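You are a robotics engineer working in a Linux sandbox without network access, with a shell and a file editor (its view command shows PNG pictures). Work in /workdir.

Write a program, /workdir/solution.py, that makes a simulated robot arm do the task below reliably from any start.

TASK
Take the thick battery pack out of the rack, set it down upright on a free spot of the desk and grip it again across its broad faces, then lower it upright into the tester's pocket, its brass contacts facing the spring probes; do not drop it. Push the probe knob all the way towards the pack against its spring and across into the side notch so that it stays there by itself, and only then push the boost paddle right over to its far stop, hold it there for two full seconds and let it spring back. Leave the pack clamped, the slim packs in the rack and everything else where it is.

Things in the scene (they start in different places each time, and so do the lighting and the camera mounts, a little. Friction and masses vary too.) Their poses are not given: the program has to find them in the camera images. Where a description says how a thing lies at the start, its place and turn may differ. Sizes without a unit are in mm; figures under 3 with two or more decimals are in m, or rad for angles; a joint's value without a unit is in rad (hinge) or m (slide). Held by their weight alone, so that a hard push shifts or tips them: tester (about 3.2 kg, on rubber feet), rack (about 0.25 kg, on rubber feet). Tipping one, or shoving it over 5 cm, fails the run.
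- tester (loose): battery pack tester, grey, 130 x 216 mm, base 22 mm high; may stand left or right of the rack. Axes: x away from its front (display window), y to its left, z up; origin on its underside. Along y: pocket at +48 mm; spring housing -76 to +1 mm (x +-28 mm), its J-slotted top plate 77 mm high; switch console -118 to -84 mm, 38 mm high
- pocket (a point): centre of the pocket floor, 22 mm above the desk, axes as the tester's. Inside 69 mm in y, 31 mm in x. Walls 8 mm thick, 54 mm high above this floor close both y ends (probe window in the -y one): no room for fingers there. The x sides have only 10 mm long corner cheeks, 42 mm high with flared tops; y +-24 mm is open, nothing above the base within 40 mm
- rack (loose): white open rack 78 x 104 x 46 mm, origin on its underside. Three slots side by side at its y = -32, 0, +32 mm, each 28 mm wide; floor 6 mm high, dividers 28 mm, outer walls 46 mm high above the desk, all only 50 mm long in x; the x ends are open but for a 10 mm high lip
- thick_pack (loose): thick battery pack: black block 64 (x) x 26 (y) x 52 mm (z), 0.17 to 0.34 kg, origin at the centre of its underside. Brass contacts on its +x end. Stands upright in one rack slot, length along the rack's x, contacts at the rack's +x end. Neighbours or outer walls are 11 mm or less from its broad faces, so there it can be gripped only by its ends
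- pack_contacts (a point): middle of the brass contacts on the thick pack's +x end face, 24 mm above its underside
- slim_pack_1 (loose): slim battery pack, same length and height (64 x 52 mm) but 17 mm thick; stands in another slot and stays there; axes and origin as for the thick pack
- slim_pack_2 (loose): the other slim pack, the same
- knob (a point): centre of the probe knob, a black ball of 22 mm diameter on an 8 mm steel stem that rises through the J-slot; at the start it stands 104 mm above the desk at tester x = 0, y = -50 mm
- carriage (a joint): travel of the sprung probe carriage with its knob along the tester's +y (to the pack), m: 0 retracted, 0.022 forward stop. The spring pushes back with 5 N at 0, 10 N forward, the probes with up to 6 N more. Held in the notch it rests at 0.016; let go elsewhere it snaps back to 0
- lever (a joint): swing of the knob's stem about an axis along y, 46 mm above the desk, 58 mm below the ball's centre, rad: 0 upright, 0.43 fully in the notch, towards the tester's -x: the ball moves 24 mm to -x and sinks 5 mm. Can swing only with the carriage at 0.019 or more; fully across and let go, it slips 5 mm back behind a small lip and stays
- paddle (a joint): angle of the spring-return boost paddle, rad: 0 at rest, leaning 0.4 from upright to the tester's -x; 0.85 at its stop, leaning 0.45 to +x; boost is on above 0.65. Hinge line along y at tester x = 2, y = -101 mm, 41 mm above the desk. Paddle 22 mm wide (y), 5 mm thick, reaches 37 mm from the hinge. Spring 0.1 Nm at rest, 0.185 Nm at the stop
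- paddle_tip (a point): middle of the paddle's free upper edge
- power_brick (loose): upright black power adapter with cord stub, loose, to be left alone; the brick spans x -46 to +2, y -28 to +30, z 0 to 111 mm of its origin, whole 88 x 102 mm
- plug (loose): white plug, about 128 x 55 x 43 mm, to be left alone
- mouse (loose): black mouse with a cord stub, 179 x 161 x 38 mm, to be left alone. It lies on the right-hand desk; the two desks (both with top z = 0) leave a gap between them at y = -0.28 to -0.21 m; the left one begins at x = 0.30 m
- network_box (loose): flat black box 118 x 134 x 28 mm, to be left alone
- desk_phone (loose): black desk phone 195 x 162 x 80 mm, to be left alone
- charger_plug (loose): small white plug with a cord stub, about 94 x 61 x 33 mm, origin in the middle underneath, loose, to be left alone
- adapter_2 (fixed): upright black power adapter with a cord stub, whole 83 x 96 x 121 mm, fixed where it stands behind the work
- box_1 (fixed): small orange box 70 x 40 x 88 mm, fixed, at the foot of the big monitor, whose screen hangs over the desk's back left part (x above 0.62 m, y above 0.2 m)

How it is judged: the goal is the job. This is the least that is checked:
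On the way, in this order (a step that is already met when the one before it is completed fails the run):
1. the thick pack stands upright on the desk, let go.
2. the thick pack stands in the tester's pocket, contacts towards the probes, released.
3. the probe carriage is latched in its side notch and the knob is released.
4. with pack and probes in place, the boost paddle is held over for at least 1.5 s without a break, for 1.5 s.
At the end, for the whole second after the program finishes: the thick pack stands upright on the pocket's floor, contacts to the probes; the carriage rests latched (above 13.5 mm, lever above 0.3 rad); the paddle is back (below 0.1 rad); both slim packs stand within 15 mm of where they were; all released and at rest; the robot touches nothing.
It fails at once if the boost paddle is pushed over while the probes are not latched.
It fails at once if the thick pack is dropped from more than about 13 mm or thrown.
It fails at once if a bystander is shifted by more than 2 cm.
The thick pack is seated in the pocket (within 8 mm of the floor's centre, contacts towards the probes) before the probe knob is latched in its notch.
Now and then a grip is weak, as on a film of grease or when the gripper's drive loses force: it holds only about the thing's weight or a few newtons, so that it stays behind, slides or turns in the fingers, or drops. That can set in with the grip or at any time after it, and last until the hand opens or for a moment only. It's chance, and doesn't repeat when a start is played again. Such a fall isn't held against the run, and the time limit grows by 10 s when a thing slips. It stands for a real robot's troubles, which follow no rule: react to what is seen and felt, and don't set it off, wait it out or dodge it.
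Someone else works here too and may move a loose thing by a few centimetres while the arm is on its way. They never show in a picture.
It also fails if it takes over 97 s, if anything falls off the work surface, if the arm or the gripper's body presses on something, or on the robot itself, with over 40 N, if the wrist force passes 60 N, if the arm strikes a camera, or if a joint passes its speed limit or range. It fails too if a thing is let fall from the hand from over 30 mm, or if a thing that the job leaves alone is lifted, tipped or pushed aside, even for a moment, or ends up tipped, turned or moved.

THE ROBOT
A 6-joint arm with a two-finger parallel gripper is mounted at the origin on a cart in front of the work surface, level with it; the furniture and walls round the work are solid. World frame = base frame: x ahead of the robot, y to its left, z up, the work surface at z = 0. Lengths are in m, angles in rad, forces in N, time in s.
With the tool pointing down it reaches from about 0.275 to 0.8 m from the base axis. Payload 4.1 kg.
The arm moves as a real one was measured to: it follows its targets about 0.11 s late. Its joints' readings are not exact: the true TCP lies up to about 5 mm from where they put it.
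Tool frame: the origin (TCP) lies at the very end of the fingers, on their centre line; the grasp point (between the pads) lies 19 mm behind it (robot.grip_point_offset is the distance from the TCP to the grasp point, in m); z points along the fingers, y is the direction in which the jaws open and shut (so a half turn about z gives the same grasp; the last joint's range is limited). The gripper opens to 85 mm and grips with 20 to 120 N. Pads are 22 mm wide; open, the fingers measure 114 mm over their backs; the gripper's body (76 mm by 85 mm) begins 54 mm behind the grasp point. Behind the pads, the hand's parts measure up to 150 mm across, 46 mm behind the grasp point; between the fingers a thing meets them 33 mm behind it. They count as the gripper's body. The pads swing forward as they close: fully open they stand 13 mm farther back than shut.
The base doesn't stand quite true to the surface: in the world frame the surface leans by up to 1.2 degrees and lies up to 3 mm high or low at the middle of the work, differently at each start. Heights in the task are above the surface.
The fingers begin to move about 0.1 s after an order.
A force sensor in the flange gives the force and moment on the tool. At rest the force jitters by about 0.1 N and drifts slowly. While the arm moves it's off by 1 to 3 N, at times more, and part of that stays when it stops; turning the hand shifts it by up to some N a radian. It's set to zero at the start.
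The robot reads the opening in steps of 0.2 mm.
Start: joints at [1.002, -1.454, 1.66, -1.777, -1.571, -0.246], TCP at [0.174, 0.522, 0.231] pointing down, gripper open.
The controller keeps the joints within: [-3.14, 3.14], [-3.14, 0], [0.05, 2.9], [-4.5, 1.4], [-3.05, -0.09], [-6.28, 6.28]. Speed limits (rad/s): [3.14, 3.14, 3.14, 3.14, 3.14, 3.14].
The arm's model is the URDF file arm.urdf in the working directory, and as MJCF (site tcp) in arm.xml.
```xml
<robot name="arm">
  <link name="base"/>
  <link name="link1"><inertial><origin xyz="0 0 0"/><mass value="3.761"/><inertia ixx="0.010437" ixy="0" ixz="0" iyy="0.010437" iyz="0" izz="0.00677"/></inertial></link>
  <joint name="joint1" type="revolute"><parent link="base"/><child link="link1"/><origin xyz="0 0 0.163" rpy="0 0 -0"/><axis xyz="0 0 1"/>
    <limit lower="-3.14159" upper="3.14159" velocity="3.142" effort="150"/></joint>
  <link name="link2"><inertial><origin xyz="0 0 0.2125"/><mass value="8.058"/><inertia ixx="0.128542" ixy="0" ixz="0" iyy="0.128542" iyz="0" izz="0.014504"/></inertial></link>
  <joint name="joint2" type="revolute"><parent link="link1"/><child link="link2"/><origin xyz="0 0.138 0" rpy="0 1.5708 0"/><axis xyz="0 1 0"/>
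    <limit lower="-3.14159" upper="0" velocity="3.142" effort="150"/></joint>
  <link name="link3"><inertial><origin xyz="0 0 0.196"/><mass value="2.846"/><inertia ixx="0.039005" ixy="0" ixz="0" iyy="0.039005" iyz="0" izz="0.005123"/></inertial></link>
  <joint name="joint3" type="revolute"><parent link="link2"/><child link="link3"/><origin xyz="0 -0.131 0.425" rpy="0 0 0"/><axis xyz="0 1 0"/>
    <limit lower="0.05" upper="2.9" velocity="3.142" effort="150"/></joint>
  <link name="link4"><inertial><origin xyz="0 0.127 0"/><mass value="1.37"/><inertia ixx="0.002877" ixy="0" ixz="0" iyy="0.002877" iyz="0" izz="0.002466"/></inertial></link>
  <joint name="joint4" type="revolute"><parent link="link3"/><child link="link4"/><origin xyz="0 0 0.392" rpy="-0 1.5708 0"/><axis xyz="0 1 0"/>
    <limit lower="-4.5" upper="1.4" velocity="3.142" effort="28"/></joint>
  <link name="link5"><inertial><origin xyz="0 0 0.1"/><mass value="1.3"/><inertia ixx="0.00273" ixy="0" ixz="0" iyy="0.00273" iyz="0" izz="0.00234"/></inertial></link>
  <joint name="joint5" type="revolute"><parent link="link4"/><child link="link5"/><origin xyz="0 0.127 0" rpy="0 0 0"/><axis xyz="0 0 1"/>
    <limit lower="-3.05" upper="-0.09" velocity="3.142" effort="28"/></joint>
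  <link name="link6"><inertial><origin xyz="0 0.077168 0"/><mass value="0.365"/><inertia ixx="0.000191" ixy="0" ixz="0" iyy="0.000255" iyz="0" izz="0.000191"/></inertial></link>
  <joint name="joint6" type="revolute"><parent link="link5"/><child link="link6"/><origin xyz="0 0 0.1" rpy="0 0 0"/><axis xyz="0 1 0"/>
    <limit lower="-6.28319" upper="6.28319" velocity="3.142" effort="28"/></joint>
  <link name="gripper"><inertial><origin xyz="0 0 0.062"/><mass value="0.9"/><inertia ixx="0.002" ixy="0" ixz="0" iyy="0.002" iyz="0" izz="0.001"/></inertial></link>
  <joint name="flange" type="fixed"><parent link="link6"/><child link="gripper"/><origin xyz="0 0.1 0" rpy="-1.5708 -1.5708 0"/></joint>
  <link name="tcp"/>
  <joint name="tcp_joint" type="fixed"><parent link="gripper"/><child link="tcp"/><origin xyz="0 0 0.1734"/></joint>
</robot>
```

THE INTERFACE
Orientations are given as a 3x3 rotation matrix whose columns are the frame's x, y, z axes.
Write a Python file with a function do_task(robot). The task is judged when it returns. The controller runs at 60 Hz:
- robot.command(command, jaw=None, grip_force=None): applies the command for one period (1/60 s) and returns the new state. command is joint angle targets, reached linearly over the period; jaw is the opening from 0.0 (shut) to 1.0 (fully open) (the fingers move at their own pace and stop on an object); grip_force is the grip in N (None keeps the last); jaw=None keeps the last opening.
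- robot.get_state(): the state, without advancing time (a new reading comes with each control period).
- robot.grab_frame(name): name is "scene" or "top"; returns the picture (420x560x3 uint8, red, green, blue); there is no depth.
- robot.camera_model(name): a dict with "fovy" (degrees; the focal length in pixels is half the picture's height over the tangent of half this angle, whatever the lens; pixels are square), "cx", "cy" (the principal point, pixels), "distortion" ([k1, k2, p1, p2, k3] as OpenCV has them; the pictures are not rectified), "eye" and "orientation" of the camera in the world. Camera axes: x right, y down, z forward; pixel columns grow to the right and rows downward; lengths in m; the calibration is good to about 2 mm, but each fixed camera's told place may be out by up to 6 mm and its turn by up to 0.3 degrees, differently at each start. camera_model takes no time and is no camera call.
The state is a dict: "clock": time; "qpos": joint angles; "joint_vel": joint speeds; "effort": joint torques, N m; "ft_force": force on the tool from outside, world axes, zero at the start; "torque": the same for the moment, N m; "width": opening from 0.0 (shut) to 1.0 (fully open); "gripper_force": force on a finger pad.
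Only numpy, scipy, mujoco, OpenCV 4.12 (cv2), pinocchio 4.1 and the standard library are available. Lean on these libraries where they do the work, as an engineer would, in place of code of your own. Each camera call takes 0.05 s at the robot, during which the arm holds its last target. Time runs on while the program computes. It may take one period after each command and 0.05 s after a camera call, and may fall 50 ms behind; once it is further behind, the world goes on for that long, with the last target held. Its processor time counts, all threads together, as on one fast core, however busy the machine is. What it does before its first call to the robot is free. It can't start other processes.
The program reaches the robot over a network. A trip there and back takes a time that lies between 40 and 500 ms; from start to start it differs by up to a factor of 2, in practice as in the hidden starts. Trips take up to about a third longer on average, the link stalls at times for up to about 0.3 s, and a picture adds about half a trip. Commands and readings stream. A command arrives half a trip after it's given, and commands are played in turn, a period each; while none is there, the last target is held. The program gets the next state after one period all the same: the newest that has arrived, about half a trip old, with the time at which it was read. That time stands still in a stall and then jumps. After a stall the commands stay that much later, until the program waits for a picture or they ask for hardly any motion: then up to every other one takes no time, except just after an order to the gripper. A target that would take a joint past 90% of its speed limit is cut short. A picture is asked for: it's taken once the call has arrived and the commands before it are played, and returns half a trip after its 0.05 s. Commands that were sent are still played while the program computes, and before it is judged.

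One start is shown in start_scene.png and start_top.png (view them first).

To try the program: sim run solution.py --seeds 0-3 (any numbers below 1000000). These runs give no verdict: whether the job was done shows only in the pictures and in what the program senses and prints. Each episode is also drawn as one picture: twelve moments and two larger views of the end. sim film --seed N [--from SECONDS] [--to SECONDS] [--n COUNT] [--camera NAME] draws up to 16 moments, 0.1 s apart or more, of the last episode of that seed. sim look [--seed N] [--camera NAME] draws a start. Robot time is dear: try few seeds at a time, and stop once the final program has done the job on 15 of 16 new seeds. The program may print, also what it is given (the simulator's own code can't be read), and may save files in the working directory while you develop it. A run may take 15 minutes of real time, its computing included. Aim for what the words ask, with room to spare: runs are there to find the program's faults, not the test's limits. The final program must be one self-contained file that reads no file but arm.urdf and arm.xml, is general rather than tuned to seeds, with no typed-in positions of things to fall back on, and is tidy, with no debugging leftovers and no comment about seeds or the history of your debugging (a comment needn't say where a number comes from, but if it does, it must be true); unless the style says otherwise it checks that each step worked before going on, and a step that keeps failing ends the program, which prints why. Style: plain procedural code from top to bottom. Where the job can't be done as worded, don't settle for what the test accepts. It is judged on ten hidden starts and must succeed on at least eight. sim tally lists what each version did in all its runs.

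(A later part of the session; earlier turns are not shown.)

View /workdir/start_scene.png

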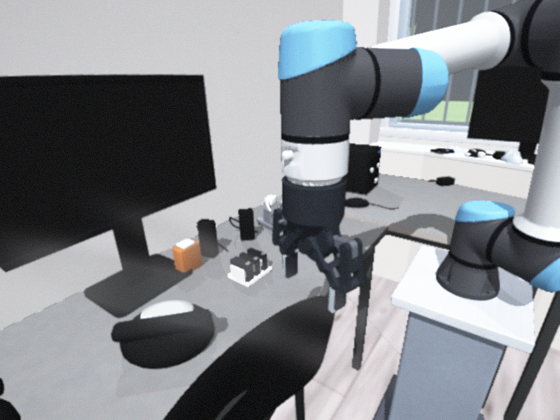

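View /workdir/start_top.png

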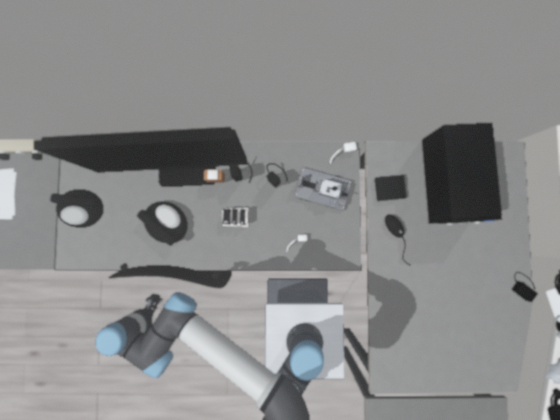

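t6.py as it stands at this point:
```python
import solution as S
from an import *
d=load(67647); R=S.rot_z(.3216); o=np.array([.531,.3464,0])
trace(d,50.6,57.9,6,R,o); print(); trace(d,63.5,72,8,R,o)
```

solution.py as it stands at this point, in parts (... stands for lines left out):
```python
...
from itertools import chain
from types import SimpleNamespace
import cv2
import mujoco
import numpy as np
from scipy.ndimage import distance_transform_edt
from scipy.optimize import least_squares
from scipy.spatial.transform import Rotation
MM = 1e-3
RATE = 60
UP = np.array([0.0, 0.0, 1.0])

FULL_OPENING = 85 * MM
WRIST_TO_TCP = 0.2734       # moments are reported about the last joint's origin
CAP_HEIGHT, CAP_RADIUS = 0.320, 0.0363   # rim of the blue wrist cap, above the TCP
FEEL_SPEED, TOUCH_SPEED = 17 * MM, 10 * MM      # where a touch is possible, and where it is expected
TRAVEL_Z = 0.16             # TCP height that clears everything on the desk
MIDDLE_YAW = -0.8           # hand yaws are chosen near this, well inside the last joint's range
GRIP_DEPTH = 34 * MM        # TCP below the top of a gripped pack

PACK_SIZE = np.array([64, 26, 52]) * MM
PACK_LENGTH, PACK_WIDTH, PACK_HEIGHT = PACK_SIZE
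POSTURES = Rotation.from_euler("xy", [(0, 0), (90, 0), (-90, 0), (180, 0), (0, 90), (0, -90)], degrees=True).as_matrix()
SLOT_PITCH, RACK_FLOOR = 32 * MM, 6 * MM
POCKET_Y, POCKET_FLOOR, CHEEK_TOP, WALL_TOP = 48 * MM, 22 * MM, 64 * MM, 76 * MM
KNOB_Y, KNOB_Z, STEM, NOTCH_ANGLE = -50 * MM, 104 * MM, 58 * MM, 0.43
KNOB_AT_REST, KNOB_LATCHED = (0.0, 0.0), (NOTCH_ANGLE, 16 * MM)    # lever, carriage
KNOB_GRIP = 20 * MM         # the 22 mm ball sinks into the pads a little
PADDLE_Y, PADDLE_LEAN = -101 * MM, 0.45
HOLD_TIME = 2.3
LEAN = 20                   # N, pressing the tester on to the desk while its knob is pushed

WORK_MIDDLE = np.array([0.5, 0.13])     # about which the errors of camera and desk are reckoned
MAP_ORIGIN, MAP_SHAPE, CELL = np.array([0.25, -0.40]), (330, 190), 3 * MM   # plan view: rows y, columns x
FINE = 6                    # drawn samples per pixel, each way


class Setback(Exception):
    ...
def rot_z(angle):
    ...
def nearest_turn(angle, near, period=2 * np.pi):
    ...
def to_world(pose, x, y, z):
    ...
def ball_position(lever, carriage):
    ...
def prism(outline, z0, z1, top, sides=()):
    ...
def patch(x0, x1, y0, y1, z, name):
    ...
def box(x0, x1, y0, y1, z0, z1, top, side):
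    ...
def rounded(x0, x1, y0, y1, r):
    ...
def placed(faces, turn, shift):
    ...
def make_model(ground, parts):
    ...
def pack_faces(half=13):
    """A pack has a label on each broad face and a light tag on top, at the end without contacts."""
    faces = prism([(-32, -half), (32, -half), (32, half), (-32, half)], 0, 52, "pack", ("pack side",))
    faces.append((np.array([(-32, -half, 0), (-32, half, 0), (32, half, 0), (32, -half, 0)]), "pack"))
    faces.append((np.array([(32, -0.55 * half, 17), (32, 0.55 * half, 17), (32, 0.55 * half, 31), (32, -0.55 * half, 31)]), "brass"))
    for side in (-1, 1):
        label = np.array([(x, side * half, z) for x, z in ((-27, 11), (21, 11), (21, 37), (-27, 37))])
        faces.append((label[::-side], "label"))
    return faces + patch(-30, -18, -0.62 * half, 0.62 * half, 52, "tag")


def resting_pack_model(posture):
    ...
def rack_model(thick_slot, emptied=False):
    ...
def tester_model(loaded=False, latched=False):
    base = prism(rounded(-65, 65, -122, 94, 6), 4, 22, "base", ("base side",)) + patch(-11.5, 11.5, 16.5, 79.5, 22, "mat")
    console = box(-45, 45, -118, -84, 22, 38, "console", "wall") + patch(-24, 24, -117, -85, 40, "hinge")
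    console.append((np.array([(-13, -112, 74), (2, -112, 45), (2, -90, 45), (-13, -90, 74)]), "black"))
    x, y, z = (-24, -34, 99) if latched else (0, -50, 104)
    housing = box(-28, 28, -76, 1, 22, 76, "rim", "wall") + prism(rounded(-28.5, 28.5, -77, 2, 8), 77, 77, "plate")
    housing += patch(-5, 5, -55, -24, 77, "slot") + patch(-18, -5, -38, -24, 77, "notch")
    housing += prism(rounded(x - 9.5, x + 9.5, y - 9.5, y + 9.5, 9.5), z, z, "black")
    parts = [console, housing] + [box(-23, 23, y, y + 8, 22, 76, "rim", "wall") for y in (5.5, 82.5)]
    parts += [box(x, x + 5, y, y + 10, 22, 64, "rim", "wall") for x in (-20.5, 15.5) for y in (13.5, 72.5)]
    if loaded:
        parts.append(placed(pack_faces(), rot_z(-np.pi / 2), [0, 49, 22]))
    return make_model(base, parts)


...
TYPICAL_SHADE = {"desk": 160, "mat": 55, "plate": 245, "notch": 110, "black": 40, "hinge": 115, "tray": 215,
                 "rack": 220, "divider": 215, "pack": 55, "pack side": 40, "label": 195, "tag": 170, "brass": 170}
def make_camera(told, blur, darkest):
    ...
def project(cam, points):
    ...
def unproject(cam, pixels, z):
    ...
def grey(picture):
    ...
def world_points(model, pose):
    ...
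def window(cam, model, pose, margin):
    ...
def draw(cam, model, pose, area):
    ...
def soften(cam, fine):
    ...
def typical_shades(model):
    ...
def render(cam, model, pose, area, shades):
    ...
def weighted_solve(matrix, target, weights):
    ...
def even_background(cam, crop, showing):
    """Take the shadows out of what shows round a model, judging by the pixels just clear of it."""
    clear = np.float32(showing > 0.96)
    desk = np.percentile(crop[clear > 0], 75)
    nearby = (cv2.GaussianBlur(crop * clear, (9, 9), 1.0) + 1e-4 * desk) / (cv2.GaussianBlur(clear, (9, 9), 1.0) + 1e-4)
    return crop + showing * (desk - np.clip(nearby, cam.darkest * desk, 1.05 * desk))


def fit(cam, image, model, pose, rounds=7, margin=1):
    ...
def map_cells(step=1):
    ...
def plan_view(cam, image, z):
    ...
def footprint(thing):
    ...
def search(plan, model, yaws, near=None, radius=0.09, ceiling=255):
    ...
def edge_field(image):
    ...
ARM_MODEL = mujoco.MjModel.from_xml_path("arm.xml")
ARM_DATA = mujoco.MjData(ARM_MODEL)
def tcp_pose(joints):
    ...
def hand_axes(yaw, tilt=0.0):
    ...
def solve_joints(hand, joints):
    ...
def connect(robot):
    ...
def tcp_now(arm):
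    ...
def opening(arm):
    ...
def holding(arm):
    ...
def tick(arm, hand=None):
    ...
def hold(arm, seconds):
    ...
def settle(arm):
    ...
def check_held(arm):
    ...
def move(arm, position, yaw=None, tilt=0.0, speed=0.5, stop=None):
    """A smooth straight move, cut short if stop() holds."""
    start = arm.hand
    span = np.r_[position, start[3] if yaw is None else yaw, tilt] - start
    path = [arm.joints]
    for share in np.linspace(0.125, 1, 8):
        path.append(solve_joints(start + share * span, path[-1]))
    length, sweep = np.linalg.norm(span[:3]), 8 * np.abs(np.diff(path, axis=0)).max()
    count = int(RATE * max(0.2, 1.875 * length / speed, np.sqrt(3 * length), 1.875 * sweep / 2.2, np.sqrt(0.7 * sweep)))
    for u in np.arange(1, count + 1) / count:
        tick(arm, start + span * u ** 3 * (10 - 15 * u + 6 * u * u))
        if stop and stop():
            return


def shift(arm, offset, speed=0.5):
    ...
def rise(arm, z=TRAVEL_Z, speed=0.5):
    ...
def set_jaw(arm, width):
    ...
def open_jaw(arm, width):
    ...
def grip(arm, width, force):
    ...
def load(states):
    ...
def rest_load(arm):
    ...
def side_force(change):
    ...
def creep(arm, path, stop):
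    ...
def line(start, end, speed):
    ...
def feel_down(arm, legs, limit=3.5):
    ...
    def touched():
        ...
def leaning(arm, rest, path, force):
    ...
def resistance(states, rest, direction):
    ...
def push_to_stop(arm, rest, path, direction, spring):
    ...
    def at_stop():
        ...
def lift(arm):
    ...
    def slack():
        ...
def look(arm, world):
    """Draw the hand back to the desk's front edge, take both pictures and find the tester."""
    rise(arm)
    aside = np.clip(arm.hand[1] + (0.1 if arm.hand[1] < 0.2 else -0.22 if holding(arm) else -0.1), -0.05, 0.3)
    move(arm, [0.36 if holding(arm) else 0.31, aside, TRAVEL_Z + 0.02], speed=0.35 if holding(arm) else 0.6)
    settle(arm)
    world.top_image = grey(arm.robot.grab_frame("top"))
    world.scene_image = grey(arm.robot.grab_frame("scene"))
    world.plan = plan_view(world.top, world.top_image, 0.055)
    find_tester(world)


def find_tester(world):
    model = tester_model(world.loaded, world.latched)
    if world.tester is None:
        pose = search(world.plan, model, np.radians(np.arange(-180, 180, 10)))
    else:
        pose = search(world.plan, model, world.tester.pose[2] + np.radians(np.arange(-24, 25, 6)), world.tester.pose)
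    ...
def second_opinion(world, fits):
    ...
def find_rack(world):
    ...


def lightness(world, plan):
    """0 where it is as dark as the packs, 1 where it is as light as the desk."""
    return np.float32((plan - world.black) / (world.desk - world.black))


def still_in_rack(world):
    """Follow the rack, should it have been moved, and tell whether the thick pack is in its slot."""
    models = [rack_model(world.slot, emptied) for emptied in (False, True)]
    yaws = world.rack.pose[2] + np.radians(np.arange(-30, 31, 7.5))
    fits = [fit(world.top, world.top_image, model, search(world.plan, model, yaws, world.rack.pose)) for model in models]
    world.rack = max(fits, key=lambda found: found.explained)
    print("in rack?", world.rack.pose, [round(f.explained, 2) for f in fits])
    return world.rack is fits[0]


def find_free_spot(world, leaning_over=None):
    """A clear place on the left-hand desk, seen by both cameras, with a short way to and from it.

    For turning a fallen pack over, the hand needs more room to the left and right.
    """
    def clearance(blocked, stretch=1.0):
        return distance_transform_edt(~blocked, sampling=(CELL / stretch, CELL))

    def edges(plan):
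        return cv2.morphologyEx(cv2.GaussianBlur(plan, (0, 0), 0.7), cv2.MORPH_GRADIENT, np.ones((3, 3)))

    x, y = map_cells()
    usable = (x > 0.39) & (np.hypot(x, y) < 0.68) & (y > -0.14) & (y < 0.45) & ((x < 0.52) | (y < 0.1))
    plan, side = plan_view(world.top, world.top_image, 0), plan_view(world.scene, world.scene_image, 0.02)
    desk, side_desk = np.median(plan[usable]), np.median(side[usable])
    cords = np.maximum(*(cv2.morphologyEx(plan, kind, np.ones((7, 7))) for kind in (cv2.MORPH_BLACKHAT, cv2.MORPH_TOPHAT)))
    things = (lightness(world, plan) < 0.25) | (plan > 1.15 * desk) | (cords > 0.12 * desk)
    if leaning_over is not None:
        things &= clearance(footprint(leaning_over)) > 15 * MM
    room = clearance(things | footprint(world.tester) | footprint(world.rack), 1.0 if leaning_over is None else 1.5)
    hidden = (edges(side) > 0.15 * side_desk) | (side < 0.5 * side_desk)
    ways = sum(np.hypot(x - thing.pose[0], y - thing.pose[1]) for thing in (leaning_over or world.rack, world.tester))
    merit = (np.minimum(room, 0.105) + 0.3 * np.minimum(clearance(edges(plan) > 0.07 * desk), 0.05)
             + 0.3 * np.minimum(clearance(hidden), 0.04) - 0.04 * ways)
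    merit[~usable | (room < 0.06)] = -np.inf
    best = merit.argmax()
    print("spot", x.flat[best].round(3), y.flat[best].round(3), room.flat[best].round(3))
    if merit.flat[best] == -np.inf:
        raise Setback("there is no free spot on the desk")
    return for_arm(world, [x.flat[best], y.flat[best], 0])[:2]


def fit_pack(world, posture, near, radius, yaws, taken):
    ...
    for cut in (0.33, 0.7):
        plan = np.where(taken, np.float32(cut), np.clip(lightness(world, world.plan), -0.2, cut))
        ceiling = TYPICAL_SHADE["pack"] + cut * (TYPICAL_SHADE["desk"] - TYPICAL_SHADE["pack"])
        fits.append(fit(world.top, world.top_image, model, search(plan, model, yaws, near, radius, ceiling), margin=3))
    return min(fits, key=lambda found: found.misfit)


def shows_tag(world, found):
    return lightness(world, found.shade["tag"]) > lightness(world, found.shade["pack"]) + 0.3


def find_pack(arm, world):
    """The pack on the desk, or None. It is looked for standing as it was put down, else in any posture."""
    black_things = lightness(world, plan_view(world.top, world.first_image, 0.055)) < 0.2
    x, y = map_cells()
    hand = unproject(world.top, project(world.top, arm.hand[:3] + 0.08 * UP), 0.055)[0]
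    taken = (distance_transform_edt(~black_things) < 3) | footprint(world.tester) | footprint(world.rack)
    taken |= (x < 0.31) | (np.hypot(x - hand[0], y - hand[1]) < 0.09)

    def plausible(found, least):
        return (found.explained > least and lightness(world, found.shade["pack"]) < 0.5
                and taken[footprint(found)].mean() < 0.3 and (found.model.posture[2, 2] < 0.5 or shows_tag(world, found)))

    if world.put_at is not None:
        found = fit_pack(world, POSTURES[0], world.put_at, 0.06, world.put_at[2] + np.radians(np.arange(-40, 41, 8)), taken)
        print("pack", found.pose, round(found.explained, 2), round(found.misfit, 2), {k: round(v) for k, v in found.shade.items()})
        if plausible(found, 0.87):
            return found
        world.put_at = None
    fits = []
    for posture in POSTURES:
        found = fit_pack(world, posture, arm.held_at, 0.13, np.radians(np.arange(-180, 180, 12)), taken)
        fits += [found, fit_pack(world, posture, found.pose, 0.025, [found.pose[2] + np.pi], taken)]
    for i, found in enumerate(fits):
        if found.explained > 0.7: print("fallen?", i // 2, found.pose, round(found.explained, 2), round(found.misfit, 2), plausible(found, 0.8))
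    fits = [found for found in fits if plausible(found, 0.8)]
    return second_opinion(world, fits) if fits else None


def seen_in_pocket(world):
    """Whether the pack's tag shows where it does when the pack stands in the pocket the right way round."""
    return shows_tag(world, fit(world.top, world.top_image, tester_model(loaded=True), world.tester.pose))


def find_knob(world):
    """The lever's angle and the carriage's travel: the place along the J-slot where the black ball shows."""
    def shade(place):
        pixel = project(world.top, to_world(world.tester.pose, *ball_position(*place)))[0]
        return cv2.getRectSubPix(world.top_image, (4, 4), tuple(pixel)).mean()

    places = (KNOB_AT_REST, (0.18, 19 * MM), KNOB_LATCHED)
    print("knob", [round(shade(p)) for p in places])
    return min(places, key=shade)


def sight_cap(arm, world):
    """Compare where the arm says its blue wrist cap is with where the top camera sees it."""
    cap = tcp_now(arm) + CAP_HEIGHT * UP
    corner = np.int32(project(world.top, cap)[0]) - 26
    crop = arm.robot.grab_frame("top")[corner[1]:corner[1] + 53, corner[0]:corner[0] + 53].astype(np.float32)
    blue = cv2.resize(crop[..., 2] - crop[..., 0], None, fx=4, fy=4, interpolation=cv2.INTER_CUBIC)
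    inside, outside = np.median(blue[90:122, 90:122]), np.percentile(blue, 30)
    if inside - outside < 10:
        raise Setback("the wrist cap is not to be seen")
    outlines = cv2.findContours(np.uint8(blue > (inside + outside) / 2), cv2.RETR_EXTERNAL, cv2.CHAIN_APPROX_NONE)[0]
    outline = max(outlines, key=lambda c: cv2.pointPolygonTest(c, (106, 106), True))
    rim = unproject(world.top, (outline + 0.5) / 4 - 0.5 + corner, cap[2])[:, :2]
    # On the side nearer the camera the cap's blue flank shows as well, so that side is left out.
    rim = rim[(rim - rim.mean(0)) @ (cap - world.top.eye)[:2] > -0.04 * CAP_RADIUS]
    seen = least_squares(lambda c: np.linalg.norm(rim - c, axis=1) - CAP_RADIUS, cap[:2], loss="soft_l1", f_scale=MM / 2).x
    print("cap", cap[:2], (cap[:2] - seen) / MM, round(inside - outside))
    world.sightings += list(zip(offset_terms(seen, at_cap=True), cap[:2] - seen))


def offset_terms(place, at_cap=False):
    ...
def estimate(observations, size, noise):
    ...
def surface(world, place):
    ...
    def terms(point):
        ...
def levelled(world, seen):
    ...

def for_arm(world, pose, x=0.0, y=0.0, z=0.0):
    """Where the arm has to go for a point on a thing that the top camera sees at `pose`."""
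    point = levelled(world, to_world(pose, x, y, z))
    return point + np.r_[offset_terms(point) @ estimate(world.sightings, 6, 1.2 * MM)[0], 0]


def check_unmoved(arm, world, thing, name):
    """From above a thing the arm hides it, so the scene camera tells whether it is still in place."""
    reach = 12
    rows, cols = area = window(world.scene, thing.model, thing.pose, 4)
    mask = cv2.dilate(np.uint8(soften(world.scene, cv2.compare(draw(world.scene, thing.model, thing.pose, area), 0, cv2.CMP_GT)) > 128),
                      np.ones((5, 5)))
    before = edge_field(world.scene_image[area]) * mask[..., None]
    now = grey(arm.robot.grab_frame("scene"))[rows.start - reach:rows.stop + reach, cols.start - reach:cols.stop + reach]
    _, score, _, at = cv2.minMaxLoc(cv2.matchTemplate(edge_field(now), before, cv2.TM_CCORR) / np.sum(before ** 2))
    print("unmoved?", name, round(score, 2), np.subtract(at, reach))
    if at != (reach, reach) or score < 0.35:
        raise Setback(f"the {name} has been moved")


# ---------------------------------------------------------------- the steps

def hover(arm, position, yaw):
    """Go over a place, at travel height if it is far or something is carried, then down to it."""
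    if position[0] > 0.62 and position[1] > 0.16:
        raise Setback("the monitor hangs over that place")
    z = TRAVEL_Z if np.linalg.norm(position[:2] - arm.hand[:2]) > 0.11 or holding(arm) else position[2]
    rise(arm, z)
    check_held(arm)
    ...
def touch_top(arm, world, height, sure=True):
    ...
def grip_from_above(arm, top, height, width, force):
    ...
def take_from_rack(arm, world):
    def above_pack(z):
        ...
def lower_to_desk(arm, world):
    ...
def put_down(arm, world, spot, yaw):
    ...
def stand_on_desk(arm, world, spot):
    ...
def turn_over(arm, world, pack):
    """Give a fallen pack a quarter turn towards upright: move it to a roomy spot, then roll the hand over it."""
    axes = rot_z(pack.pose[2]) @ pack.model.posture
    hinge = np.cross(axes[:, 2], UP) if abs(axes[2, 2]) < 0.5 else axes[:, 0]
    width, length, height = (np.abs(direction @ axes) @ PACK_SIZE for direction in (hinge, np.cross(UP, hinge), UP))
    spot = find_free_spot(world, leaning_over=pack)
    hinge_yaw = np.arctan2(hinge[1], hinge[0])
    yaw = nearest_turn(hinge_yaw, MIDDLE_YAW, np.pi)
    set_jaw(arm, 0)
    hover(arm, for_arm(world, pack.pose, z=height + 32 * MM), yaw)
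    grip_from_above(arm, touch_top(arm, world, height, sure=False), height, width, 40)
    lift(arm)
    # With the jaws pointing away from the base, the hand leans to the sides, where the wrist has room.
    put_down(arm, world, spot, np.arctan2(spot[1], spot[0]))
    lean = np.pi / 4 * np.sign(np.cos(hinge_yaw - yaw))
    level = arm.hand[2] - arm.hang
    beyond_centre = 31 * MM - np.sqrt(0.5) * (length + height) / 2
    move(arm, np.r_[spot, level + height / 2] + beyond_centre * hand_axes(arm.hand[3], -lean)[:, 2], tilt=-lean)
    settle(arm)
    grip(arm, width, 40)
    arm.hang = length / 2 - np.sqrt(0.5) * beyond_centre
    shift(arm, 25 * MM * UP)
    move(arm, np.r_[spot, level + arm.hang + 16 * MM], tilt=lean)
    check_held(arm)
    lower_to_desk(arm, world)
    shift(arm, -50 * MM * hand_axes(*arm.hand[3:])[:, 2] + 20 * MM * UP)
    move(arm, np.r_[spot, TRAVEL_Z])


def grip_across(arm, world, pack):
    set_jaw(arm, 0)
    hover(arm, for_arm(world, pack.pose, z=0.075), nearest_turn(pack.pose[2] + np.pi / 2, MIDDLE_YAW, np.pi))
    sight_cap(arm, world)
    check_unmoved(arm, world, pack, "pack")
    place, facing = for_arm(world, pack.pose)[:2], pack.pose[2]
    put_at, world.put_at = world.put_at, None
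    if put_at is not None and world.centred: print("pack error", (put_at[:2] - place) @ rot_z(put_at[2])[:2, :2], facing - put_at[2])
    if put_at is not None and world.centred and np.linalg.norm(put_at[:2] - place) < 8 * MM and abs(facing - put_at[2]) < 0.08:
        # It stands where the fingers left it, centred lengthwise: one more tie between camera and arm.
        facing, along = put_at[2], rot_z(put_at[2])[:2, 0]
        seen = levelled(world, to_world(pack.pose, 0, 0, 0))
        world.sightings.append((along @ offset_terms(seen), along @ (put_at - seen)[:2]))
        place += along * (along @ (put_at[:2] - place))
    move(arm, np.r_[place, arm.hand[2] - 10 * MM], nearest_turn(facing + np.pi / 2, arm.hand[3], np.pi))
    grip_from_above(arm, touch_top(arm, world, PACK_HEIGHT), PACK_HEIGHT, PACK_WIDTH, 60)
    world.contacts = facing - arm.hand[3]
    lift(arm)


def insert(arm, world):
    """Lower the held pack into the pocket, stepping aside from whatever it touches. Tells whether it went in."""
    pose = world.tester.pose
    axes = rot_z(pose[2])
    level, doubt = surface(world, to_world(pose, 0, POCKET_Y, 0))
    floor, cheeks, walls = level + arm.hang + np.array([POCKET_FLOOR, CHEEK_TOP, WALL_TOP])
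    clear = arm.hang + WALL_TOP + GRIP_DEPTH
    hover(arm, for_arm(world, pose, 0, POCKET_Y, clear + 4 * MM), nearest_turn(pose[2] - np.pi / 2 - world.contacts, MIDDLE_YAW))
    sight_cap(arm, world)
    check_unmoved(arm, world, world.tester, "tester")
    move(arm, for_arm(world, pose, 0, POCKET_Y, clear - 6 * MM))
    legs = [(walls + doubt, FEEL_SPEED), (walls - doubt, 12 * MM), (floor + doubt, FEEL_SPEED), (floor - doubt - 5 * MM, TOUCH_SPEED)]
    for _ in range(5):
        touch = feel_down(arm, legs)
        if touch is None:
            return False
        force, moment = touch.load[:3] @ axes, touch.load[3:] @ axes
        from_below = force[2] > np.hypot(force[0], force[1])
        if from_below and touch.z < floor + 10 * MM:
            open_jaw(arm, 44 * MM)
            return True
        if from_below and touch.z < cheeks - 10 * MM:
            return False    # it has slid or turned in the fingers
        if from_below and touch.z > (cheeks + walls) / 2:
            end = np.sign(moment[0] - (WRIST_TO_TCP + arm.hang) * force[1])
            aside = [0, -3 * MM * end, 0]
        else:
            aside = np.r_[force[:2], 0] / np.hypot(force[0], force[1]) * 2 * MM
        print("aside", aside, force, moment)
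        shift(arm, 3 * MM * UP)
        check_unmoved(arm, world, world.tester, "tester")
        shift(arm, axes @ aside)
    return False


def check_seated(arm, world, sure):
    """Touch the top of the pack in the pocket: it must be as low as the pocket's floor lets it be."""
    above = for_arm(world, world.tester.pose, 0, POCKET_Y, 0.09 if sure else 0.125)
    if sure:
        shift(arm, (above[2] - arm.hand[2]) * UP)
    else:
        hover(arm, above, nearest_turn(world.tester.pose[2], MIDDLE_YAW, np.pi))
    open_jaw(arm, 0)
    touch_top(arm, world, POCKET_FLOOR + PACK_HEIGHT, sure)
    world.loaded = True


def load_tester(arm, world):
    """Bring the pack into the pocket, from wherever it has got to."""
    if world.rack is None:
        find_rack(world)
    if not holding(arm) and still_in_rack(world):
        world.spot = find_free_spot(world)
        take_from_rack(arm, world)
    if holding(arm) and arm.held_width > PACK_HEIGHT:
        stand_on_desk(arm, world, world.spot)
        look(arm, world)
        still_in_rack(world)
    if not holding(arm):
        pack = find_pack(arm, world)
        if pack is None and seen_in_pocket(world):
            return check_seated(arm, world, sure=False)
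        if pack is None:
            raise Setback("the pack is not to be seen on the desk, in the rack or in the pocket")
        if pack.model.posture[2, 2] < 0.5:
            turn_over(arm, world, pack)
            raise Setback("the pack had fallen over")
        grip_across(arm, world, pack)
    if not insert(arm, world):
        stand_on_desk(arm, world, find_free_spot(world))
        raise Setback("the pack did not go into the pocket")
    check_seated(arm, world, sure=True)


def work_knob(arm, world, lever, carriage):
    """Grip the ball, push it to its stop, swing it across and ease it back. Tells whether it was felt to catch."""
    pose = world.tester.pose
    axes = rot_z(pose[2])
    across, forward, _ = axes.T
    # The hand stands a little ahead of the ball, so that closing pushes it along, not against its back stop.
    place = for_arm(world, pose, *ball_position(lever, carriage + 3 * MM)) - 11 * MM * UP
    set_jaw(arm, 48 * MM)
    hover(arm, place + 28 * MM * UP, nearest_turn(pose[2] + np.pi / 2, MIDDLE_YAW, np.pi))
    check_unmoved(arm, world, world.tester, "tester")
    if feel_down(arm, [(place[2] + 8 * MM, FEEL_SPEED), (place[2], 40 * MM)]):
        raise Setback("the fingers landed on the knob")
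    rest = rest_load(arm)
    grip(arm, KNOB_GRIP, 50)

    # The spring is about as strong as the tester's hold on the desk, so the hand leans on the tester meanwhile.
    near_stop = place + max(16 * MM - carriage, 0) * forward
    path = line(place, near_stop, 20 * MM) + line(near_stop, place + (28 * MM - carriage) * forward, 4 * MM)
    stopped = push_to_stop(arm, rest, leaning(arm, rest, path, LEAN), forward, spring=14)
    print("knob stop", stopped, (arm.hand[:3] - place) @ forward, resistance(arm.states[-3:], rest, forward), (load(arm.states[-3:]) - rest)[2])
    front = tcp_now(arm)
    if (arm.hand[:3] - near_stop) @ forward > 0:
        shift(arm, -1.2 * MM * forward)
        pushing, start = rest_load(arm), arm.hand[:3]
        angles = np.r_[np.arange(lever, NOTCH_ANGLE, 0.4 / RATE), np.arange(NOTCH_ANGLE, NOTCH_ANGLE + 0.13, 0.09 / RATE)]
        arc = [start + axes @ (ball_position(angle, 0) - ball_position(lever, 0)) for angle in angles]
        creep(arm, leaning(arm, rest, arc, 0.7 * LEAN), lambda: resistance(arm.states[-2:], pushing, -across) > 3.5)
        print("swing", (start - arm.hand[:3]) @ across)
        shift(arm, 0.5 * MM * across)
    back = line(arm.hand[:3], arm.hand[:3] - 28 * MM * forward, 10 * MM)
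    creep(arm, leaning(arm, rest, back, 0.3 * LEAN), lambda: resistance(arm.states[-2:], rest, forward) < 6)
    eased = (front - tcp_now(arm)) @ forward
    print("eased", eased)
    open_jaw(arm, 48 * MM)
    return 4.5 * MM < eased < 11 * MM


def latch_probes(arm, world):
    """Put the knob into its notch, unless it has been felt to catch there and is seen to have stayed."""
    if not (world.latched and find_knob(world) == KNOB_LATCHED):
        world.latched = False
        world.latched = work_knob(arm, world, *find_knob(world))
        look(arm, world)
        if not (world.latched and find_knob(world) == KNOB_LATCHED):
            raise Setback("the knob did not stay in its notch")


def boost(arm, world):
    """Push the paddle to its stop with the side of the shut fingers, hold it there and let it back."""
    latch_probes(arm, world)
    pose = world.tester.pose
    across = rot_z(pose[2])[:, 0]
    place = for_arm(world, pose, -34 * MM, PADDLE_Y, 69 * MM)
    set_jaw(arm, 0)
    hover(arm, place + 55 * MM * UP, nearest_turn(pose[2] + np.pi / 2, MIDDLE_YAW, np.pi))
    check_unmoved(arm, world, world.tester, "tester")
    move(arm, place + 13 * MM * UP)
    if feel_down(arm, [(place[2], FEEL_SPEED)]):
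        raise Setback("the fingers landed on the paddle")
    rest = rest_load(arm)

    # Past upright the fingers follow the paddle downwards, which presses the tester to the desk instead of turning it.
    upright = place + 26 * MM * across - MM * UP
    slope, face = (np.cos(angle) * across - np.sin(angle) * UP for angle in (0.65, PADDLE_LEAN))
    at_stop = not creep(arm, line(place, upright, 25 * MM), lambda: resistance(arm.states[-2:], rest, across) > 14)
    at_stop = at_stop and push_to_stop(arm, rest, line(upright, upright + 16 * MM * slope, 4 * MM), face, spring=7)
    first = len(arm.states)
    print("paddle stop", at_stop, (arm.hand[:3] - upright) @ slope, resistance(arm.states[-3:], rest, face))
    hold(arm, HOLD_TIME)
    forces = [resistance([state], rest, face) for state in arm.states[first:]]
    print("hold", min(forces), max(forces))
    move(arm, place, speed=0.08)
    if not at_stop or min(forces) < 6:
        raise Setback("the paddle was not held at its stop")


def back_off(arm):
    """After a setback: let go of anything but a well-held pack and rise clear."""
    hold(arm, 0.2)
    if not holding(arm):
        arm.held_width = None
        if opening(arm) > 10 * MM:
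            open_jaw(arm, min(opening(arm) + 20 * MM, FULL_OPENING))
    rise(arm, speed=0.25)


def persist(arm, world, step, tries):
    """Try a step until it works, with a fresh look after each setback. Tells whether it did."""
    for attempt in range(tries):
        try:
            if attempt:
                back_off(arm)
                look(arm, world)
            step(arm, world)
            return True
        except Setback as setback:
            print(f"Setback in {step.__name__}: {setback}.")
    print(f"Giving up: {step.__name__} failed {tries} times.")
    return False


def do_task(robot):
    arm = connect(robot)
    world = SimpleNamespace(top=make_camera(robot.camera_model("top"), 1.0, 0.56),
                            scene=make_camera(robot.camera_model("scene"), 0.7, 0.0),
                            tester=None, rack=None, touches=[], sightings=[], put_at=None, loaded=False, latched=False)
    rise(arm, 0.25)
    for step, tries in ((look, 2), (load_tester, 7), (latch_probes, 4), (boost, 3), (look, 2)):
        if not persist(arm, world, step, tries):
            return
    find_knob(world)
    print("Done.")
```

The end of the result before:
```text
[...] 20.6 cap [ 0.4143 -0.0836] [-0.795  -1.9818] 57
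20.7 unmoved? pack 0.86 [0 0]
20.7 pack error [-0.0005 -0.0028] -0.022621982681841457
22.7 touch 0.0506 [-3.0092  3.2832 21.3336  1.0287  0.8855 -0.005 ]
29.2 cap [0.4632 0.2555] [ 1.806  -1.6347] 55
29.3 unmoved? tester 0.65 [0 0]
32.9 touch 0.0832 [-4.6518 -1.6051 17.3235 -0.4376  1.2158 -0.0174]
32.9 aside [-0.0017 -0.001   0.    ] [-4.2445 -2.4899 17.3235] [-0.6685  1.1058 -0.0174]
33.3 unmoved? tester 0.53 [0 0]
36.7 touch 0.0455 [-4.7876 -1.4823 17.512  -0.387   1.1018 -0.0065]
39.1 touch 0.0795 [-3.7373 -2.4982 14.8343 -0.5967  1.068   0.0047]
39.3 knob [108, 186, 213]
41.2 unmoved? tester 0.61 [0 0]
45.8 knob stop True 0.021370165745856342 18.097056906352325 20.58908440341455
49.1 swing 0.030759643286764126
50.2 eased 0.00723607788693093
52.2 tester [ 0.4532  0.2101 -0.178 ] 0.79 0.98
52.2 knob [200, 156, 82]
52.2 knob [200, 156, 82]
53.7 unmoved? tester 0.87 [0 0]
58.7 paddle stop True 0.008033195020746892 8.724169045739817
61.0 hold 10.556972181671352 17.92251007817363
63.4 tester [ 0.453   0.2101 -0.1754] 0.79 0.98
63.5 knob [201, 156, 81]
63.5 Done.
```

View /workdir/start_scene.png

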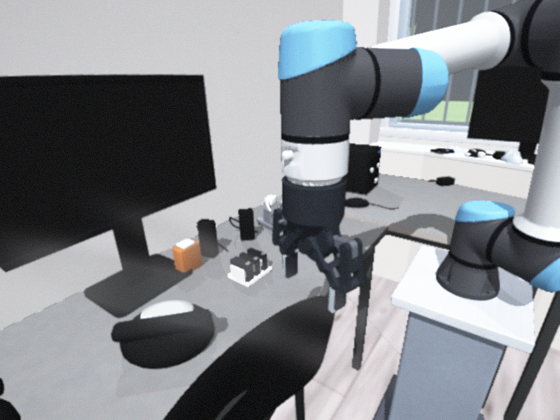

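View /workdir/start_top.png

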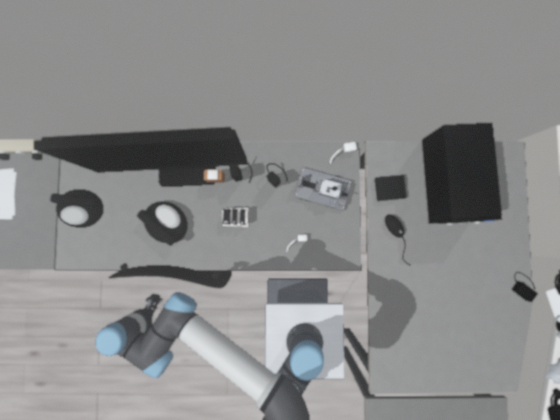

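```bash
cd /workdir && cat > ed.py <<'EOF'
import re
s=open('v3.py').read()
def rep(a,b):
    global s
    assert s.count(a)==1,(s.count(a),a)
    s=s.replace(a,b)
def between(a,b,new):
    global s
    i=s.index(a); j=s.index(b,i); s=s[:i]+new+s[j:]

# strip debugging output
rep('''    for i, found in enumerate(fits):
        if found.explained > 0.7: print("fallen?", i // 2, found.pose, round(found.explained, 2), round(found.misfit, 2), plausible(found, 0.8))
''','')
s=re.sub(r'.*print\("(touch|tester|opinions|rack|in rack\?|spot|pack|knob|cap|unmoved\?|pack error|aside|knob stop|swing|eased|paddle stop|hold)",.*\n','',s)
rep("    find_knob(world)\n    print","    print")

rep('''TRAVEL_Z = 0.16             # TCP height that clears everything on the desk
''','''TRAVEL_Z = 0.16             # TCP height that clears everything on the desk
LOOKOUT_Z = 0.30            # TCP height at which the scene camera sees the work from under the hand
''')
rep('''HOLD_TIME = 2.3
''','''HOLD_TIME, TIME_LIMIT = 2.3, 97
''')
rep('''POSTURES = Rotation.from_euler("xy", [(0, 0), (90, 0), (-90, 0), (180, 0), (0, 90), (0, -90)], degrees=True).as_matrix()''',
    '''POSTURES = Rotation.from_euler("xy", np.radians([(0, 0), (90, 0), (-90, 0), (180, 0), (0, 90), (0, -90)])).as_matrix()''')
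rep('''    faces.append((np.array([(32, -0.55 * half, 17), (32, 0.55 * half, 17), (32, 0.55 * half, 31), (32, -0.55 * half, 31)]), "brass"))
''','''    faces.append((np.array([(32, y * half, z) for y, z in ((-0.55, 17), (0.55, 17), (0.55, 31), (-0.55, 31))]), "brass"))
''')
rep('''    base = prism(rounded(-65, 65, -122, 94, 6), 4, 22, "base", ("base side",)) + patch(-11.5, 11.5, 16.5, 79.5, 22, "mat")
''','''    base = prism(rounded(-65, 65, -122, 94, 6), 4, 22, "base", ("base side",))
    base += patch(-11.5, 11.5, 16.5, 79.5, 22, "mat")
''')
rep('''    nearby = (cv2.GaussianBlur(crop * clear, (9, 9), 1.0) + 1e-4 * desk) / (cv2.GaussianBlur(clear, (9, 9), 1.0) + 1e-4)
''','''    total, weight = (cv2.GaussianBlur(layer, (9, 9), 1.0) for layer in (crop * clear, clear))
    nearby = (total + 1e-4 * desk) / (weight + 1e-4)
''')
rep('''    count = int(RATE * max(0.2, 1.875 * length / speed, np.sqrt(3 * length), 1.875 * sweep / 2.2, np.sqrt(0.7 * sweep)))
''','''    seconds = max(0.2, 1.875 * length / speed, np.sqrt(3 * length), 1.875 * sweep / 2.2, np.sqrt(0.7 * sweep))
    count = int(RATE * seconds)
''')
rep('''    cords = np.maximum(*(cv2.morphologyEx(plan, kind, np.ones((7, 7))) for kind in (cv2.MORPH_BLACKHAT, cv2.MORPH_TOPHAT)))
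''','''    cords = np.maximum(cv2.morphologyEx(plan, cv2.MORPH_BLACKHAT, np.ones((7, 7))),
                       cv2.morphologyEx(plan, cv2.MORPH_TOPHAT, np.ones((7, 7))))
''')
rep('''    fits = [fit(world.top, world.top_image, model, search(world.plan, model, yaws, world.rack.pose)) for model in models]
''','''    fits = [fit(world.top, world.top_image, model, search(world.plan, model, yaws, world.rack.pose))
            for model in models]
''')
rep('''        return (found.explained > least and lightness(world, found.shade["pack"]) < 0.5
                and taken[footprint(found)].mean() < 0.3 and (found.model.posture[2, 2] < 0.5 or shows_tag(world, found)))
''','''        return (found.explained > least and lightness(world, found.shade["pack"]) < 0.5
                and taken[footprint(found)].mean() < 0.3 and (not upright(found) or shows_tag(world, found)))
''')
rep('''def shows_tag(world, found):''','''def upright(pack):
    return pack.model.posture[2, 2] > 0.5


def shows_tag(world, found):''')
rep("        if pack.model.posture[2, 2] < 0.5:","        if not upright(pack):")
rep('''        found = fit_pack(world, POSTURES[0], world.put_at, 0.06, world.put_at[2] + np.radians(np.arange(-40, 41, 8)), taken)
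''','''        yaws = world.put_at[2] + np.radians(np.arange(-40, 41, 8))
        found = fit_pack(world, POSTURES[0], world.put_at, 0.06, yaws, taken)
''')
rep('''    seen = least_squares(lambda c: np.linalg.norm(rim - c, axis=1) - CAP_RADIUS, cap[:2], loss="soft_l1", f_scale=MM / 2).x
''','''    seen = least_squares(lambda centre: np.linalg.norm(rim - centre, axis=1) - CAP_RADIUS, cap[:2],
                         loss="soft_l1", f_scale=MM / 2).x
''')
rep("aside, TRAVEL_Z + 0.02]","aside, LOOKOUT_Z]")

between("def check_unmoved","\n\n# -----",'''def check_unmoved(arm, world, thing, name):
    """From above a thing the arm hides it, so the scene camera tells whether it is still in place.

    An alarm is not repeated if the look that followed it found the thing where it had been.
    """
    reach = 16
    rows, cols = area = window(world.scene, thing.model, thing.pose, 4)
    covered = soften(world.scene, cv2.compare(draw(world.scene, thing.model, thing.pose, area), 0, cv2.CMP_GT)) > 128
    before = edge_field(world.scene_image[area]) * cv2.dilate(np.uint8(covered), np.ones((5, 5)))[..., None]
    picture = grey(arm.robot.grab_frame("scene"))
    now = edge_field(picture[rows.start - reach:rows.stop + reach, cols.start - reach:cols.stop + reach])
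    _, score, _, at = cv2.minMaxLoc(cv2.matchTemplate(now, before, cv2.TM_CCORR) / np.sum(before ** 2))
    repeated = world.alarm_at is not None and np.linalg.norm(thing.pose[:2] - world.alarm_at) < 3 * MM
    world.alarm_at = None
    if (at != (reach, reach) or score < 0.25) and not repeated:
        world.alarm_at = thing.pose[:2]
        raise Setback(f"the {name} has been moved")
''')

between("def grip_across","def check_seated",'''def grip_across(arm, world, pack):
    """Grip the standing pack across its broad faces and lift it."""
    set_jaw(arm, 0)
    hover(arm, for_arm(world, pack.pose, z=0.075), nearest_turn(pack.pose[2] + np.pi / 2, MIDDLE_YAW, np.pi))
    sight_cap(arm, world)
    check_unmoved(arm, world, pack, "pack")
    place, facing = for_arm(world, pack.pose)[:2], pack.pose[2]
    put_at, world.put_at = world.put_at, None
    as_left = put_at is not None and np.linalg.norm(put_at[:2] - place) < 8 * MM and abs(facing - put_at[2]) < 0.08
    if as_left and world.centred:
        # It stands where the fingers left it, centred lengthwise: one more tie between camera and arm.
        facing, along = put_at[2], rot_z(put_at[2])[:2, 0]
        seen = levelled(world, to_world(pack.pose, 0, 0, 0))
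        world.sightings.append((along @ offset_terms(seen), along @ (put_at - seen)[:2]))
        place += along * (along @ (put_at[:2] - place))
    move(arm, np.r_[place, arm.hand[2] - 10 * MM], nearest_turn(facing + np.pi / 2, arm.hand[3], np.pi))
    grip_from_above(arm, touch_top(arm, world, PACK_HEIGHT), PACK_HEIGHT, PACK_WIDTH, 60)
    world.contacts = facing - arm.hand[3]
    lift(arm)


def insert(arm, world):
    """Lower the held pack into the pocket, stepping aside from whatever it touches. Tells whether it went in."""
    pose = world.tester.pose
    axes = rot_z(pose[2])
    level, doubt = surface(world, to_world(pose, 0, POCKET_Y, 0))
    floor, cheeks, walls = level + arm.hang + np.array([POCKET_FLOOR, CHEEK_TOP, WALL_TOP])
    clear = arm.hang + WALL_TOP + GRIP_DEPTH
    yaw = nearest_turn(pose[2] - np.pi / 2 - world.contacts, MIDDLE_YAW)
    hover(arm, for_arm(world, pose, 0, POCKET_Y, clear + 4 * MM), yaw)
    sight_cap(arm, world)
    check_unmoved(arm, world, world.tester, "tester")
    move(arm, for_arm(world, pose, 0, POCKET_Y, clear - 6 * MM))
    legs = [(walls + doubt, FEEL_SPEED), (walls - doubt, 12 * MM),
            (floor + doubt, FEEL_SPEED), (floor - doubt - 5 * MM, TOUCH_SPEED)]
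    for _ in range(5):
        touch = feel_down(arm, legs)
        if touch is None:
            return False
        force, moment = touch.load[:3] @ axes, touch.load[3:] @ axes
        sideways = np.hypot(force[0], force[1])
        if sideways > force[2]:
            aside = np.r_[force[:2], 0] / sideways * 2 * MM
        elif touch.z < floor + 10 * MM:
            open_jaw(arm, 44 * MM)
            return True
        elif touch.z < cheeks - 10 * MM:
            return False    # it has slid or turned in the fingers
        else:
            # Force and moment together tell which edge has landed: an end on a wall, or a side on a cheek.
            lever = WRIST_TO_TCP + arm.hang
            side, end = np.sign([-moment[1] - lever * force[0], moment[0] - lever * force[1]])
            aside = [0, -3 * MM * end, 0] if touch.z > (cheeks + walls) / 2 else [-2.5 * MM * side, 0, 0]
        shift(arm, 3 * MM * UP)
        check_unmoved(arm, world, world.tester, "tester")
        shift(arm, axes @ aside)
    return False


''')

between("def work_knob","def latch_probes",'''def work_knob(arm, world, lever, carriage):
    """Grip the ball, push it to its stop, swing it across and ease it back. Tells whether it was felt to catch."""
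    pose = world.tester.pose
    axes = rot_z(pose[2])
    across, forward, _ = axes.T
    # The hand stands a little ahead of the ball, so that closing pushes it along, not against its back stop,
    # and a little to the side away from the notch, because the ball lags in the pads during the swing.
    place = for_arm(world, pose, *ball_position(lever, carriage + 3 * MM)) + 3 * MM * across - 11 * MM * UP
    set_jaw(arm, 48 * MM)
    hover(arm, place + 31 * MM * UP, nearest_turn(pose[2] + np.pi / 2, MIDDLE_YAW, np.pi))
    check_unmoved(arm, world, world.tester, "tester")
    if feel_down(arm, [(place[2] + 8 * MM, FEEL_SPEED), (place[2], 40 * MM)]):
        raise Setback("the fingers landed on the knob")
    rest = rest_load(arm)
    grip(arm, KNOB_GRIP, 50)

    # The spring is about as strong as the tester's hold on the desk, so the hand leans on the tester meanwhile.
    near_stop = place + max(16 * MM - carriage, 0) * forward
    path = line(place, near_stop, 20 * MM) + line(near_stop, place + (28 * MM - carriage) * forward, 4 * MM)
    push_to_stop(arm, rest, leaning(arm, rest, path, LEAN), forward, spring=14)
    front = tcp_now(arm)
    if (arm.hand[:3] - near_stop) @ forward > 0:
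        shift(arm, -1.5 * MM * forward)
        pushing, start = rest_load(arm), arm.hand[:3]
        near_end, past_end = NOTCH_ANGLE + 0.04, NOTCH_ANGLE + 0.2
        angles = np.r_[np.arange(lever, near_end, 0.4 / RATE), np.arange(near_end, past_end, 0.09 / RATE)]
        arc = [start + axes @ (ball_position(angle, 0) - ball_position(lever, 0)) for angle in angles]
        creep(arm, leaning(arm, rest, arc, 0.6 * LEAN), lambda: resistance(arm.states[-2:], pushing, -across) > 3.5)
        shift(arm, 0.5 * MM * across)
    back = line(arm.hand[:3], arm.hand[:3] - 28 * MM * forward, 10 * MM)
    creep(arm, leaning(arm, rest, back, 0.3 * LEAN), lambda: resistance(arm.states[-2:], rest, forward) < 6)
    eased = (front - tcp_now(arm)) @ forward
    open_jaw(arm, 48 * MM)
    return 4.5 * MM < eased < 11 * MM


''')

between("    first = len(arm.states)\n    hold(arm, HOLD_TIME)","def back_off",'''    first = len(arm.states)
    hold(arm, HOLD_TIME)
    forces = [resistance([state], rest, face) for state in arm.states[first + int(0.25 * RATE):]]
    move(arm, place, speed=0.08)
    if not at_stop or min(forces) < PADDLE_STOP_FORCE:
        raise Setback("the paddle was not held at its stop")
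    print(f"The paddle was held at its stop for {HOLD_TIME} s, with at least {min(forces):.0f} N.")


def finish(arm, world):
    """Draw back and, if there is time, see that the probes are still latched."""
    rise(arm)
    if arm.states[-1]["clock"] < TIME_LIMIT - 5:
        look(arm, world)
        latch_probes(arm, world)
    settle(arm)


''')
rep('''PADDLE_Y, PADDLE_LEAN = -101 * MM, 0.45
''','''PADDLE_Y, PADDLE_LEAN = -101 * MM, 0.45
PADDLE_STOP_FORCE = 9.5     # N, more than the paddle's spring alone can push back with
''')
rep('''    world.loaded = True
''','''    world.loaded = True
    print("The pack is seated in the pocket.")
''')
rep('''            raise Setback("the knob did not stay in its notch")
''','''            raise Setback("the knob did not stay in its notch")
        print("The knob is latched in its notch.")
''')
rep('''            print(f"Setback in {step.__name__}: {setback}.")''','''            print(f"Setback in {step.__name__} at {arm.states[-1]['clock']:.0f} s: {setback}.")''')
s=s[:s.index("def do_task")]+'''def do_task(robot):
    arm = connect(robot)
    world = SimpleNamespace(
        top=make_camera(robot.camera_model("top"), 1.0, 0.56),
        scene=make_camera(robot.camera_model("scene"), 0.7, 0.0),
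        top_image=None, scene_image=None, plan=None,    # from the latest look
        first_image=None, black=None, desk=None,        # from the first look: the shades of the packs and the desk
        tester=None, rack=None, slot=None,              # the fitted things, and the thick pack's slot (-1, 0 or 1)
        touches=[], sightings=[], alarm_at=None,        # what ties the desk and the top camera to the arm
        spot=None, put_at=None, centred=False,          # where the pack is to stand on the desk, and how it was left
        contacts=None,                                  # which way the held pack's contacts face, from the hand's yaw
        loaded=False, latched=False)
    rise(arm, 0.25)
    for step, tries in ((look, 2), (load_tester, 7), (latch_probes, 4), (boost, 3), (finish, 2)):
        if not persist(arm, world, step, tries):
            return
    print(f"Done after {arm.states[-1]['clock']:.0f} s.")
'''
open('solution.py','w').write(s)
EOF
python ed.py && grep -n "print(" solution.py; awk 'length>120{print FILENAME": "FNR": "length}' solution.py; python -c "import solution"; python -m pyflakes solution.py 2>/dev/null; wc -l solution.py
cat >> rec.py <<'EOF'

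def _spy(name, show):
    f = globals()[name]
    def g(*a, **k):
        r = f(*a, **k); 
        try: print(name, show(r, *a))
        except Exception as e: print(name, 'spy', e)
        return r
    globals()[name] = g
_spy('feel_down', lambda r, *a: r and (round(r.z, 4), r.load))
_spy('find_tester', lambda r, w: (w.tester.pose, round(w.tester.explained, 2)))
_spy('still_in_rack', lambda r, w: (r, w.rack.pose, w.slot, round(w.rack.explained, 2)))
_spy('find_pack', lambda r, *a: r and (r.pose, round(r.explained, 2), r.model.posture[2]))
_spy('find_free_spot', lambda r, *a: r)
_spy('find_knob', lambda r, *a: r)
_spy('work_knob', lambda r, *a: r)
_spy('creep', lambda r, arm, *a: (r, arm.hand[:3]))
EOF
```

```text
286:def footprint(thing):
663:        things &= clearance(footprint(leaning_over)) > 15 * MM
664:    room = clearance(things | footprint(world.tester) | footprint(world.rack), 1.0 if leaning_over is None else 1.5)
699:    taken = (distance_transform_edt(~black_things) < 3) | footprint(world.tester) | footprint(world.rack)
704:                and taken[footprint(found)].mean() < 0.3 and (not upright(found) or shows_tag(world, found)))
996:    print("The pack is seated in the pocket.")
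1070:        print("The knob is latched in its notch.")
1098:    print(f"The paddle was held at its stop for {HOLD_TIME} s, with at least {min(forces):.0f} N.")
1130:            print(f"Setback in {step.__name__} at {arm.states[-1]['clock']:.0f} s: {setback}.")
1131:    print(f"Giving up: {step.__name__} failed {tries} times.")
1151:    print(f"Done after {arm.states[-1]['clock']:.0f} s.")
solution.py: 117: 121
1151 solution.py
```

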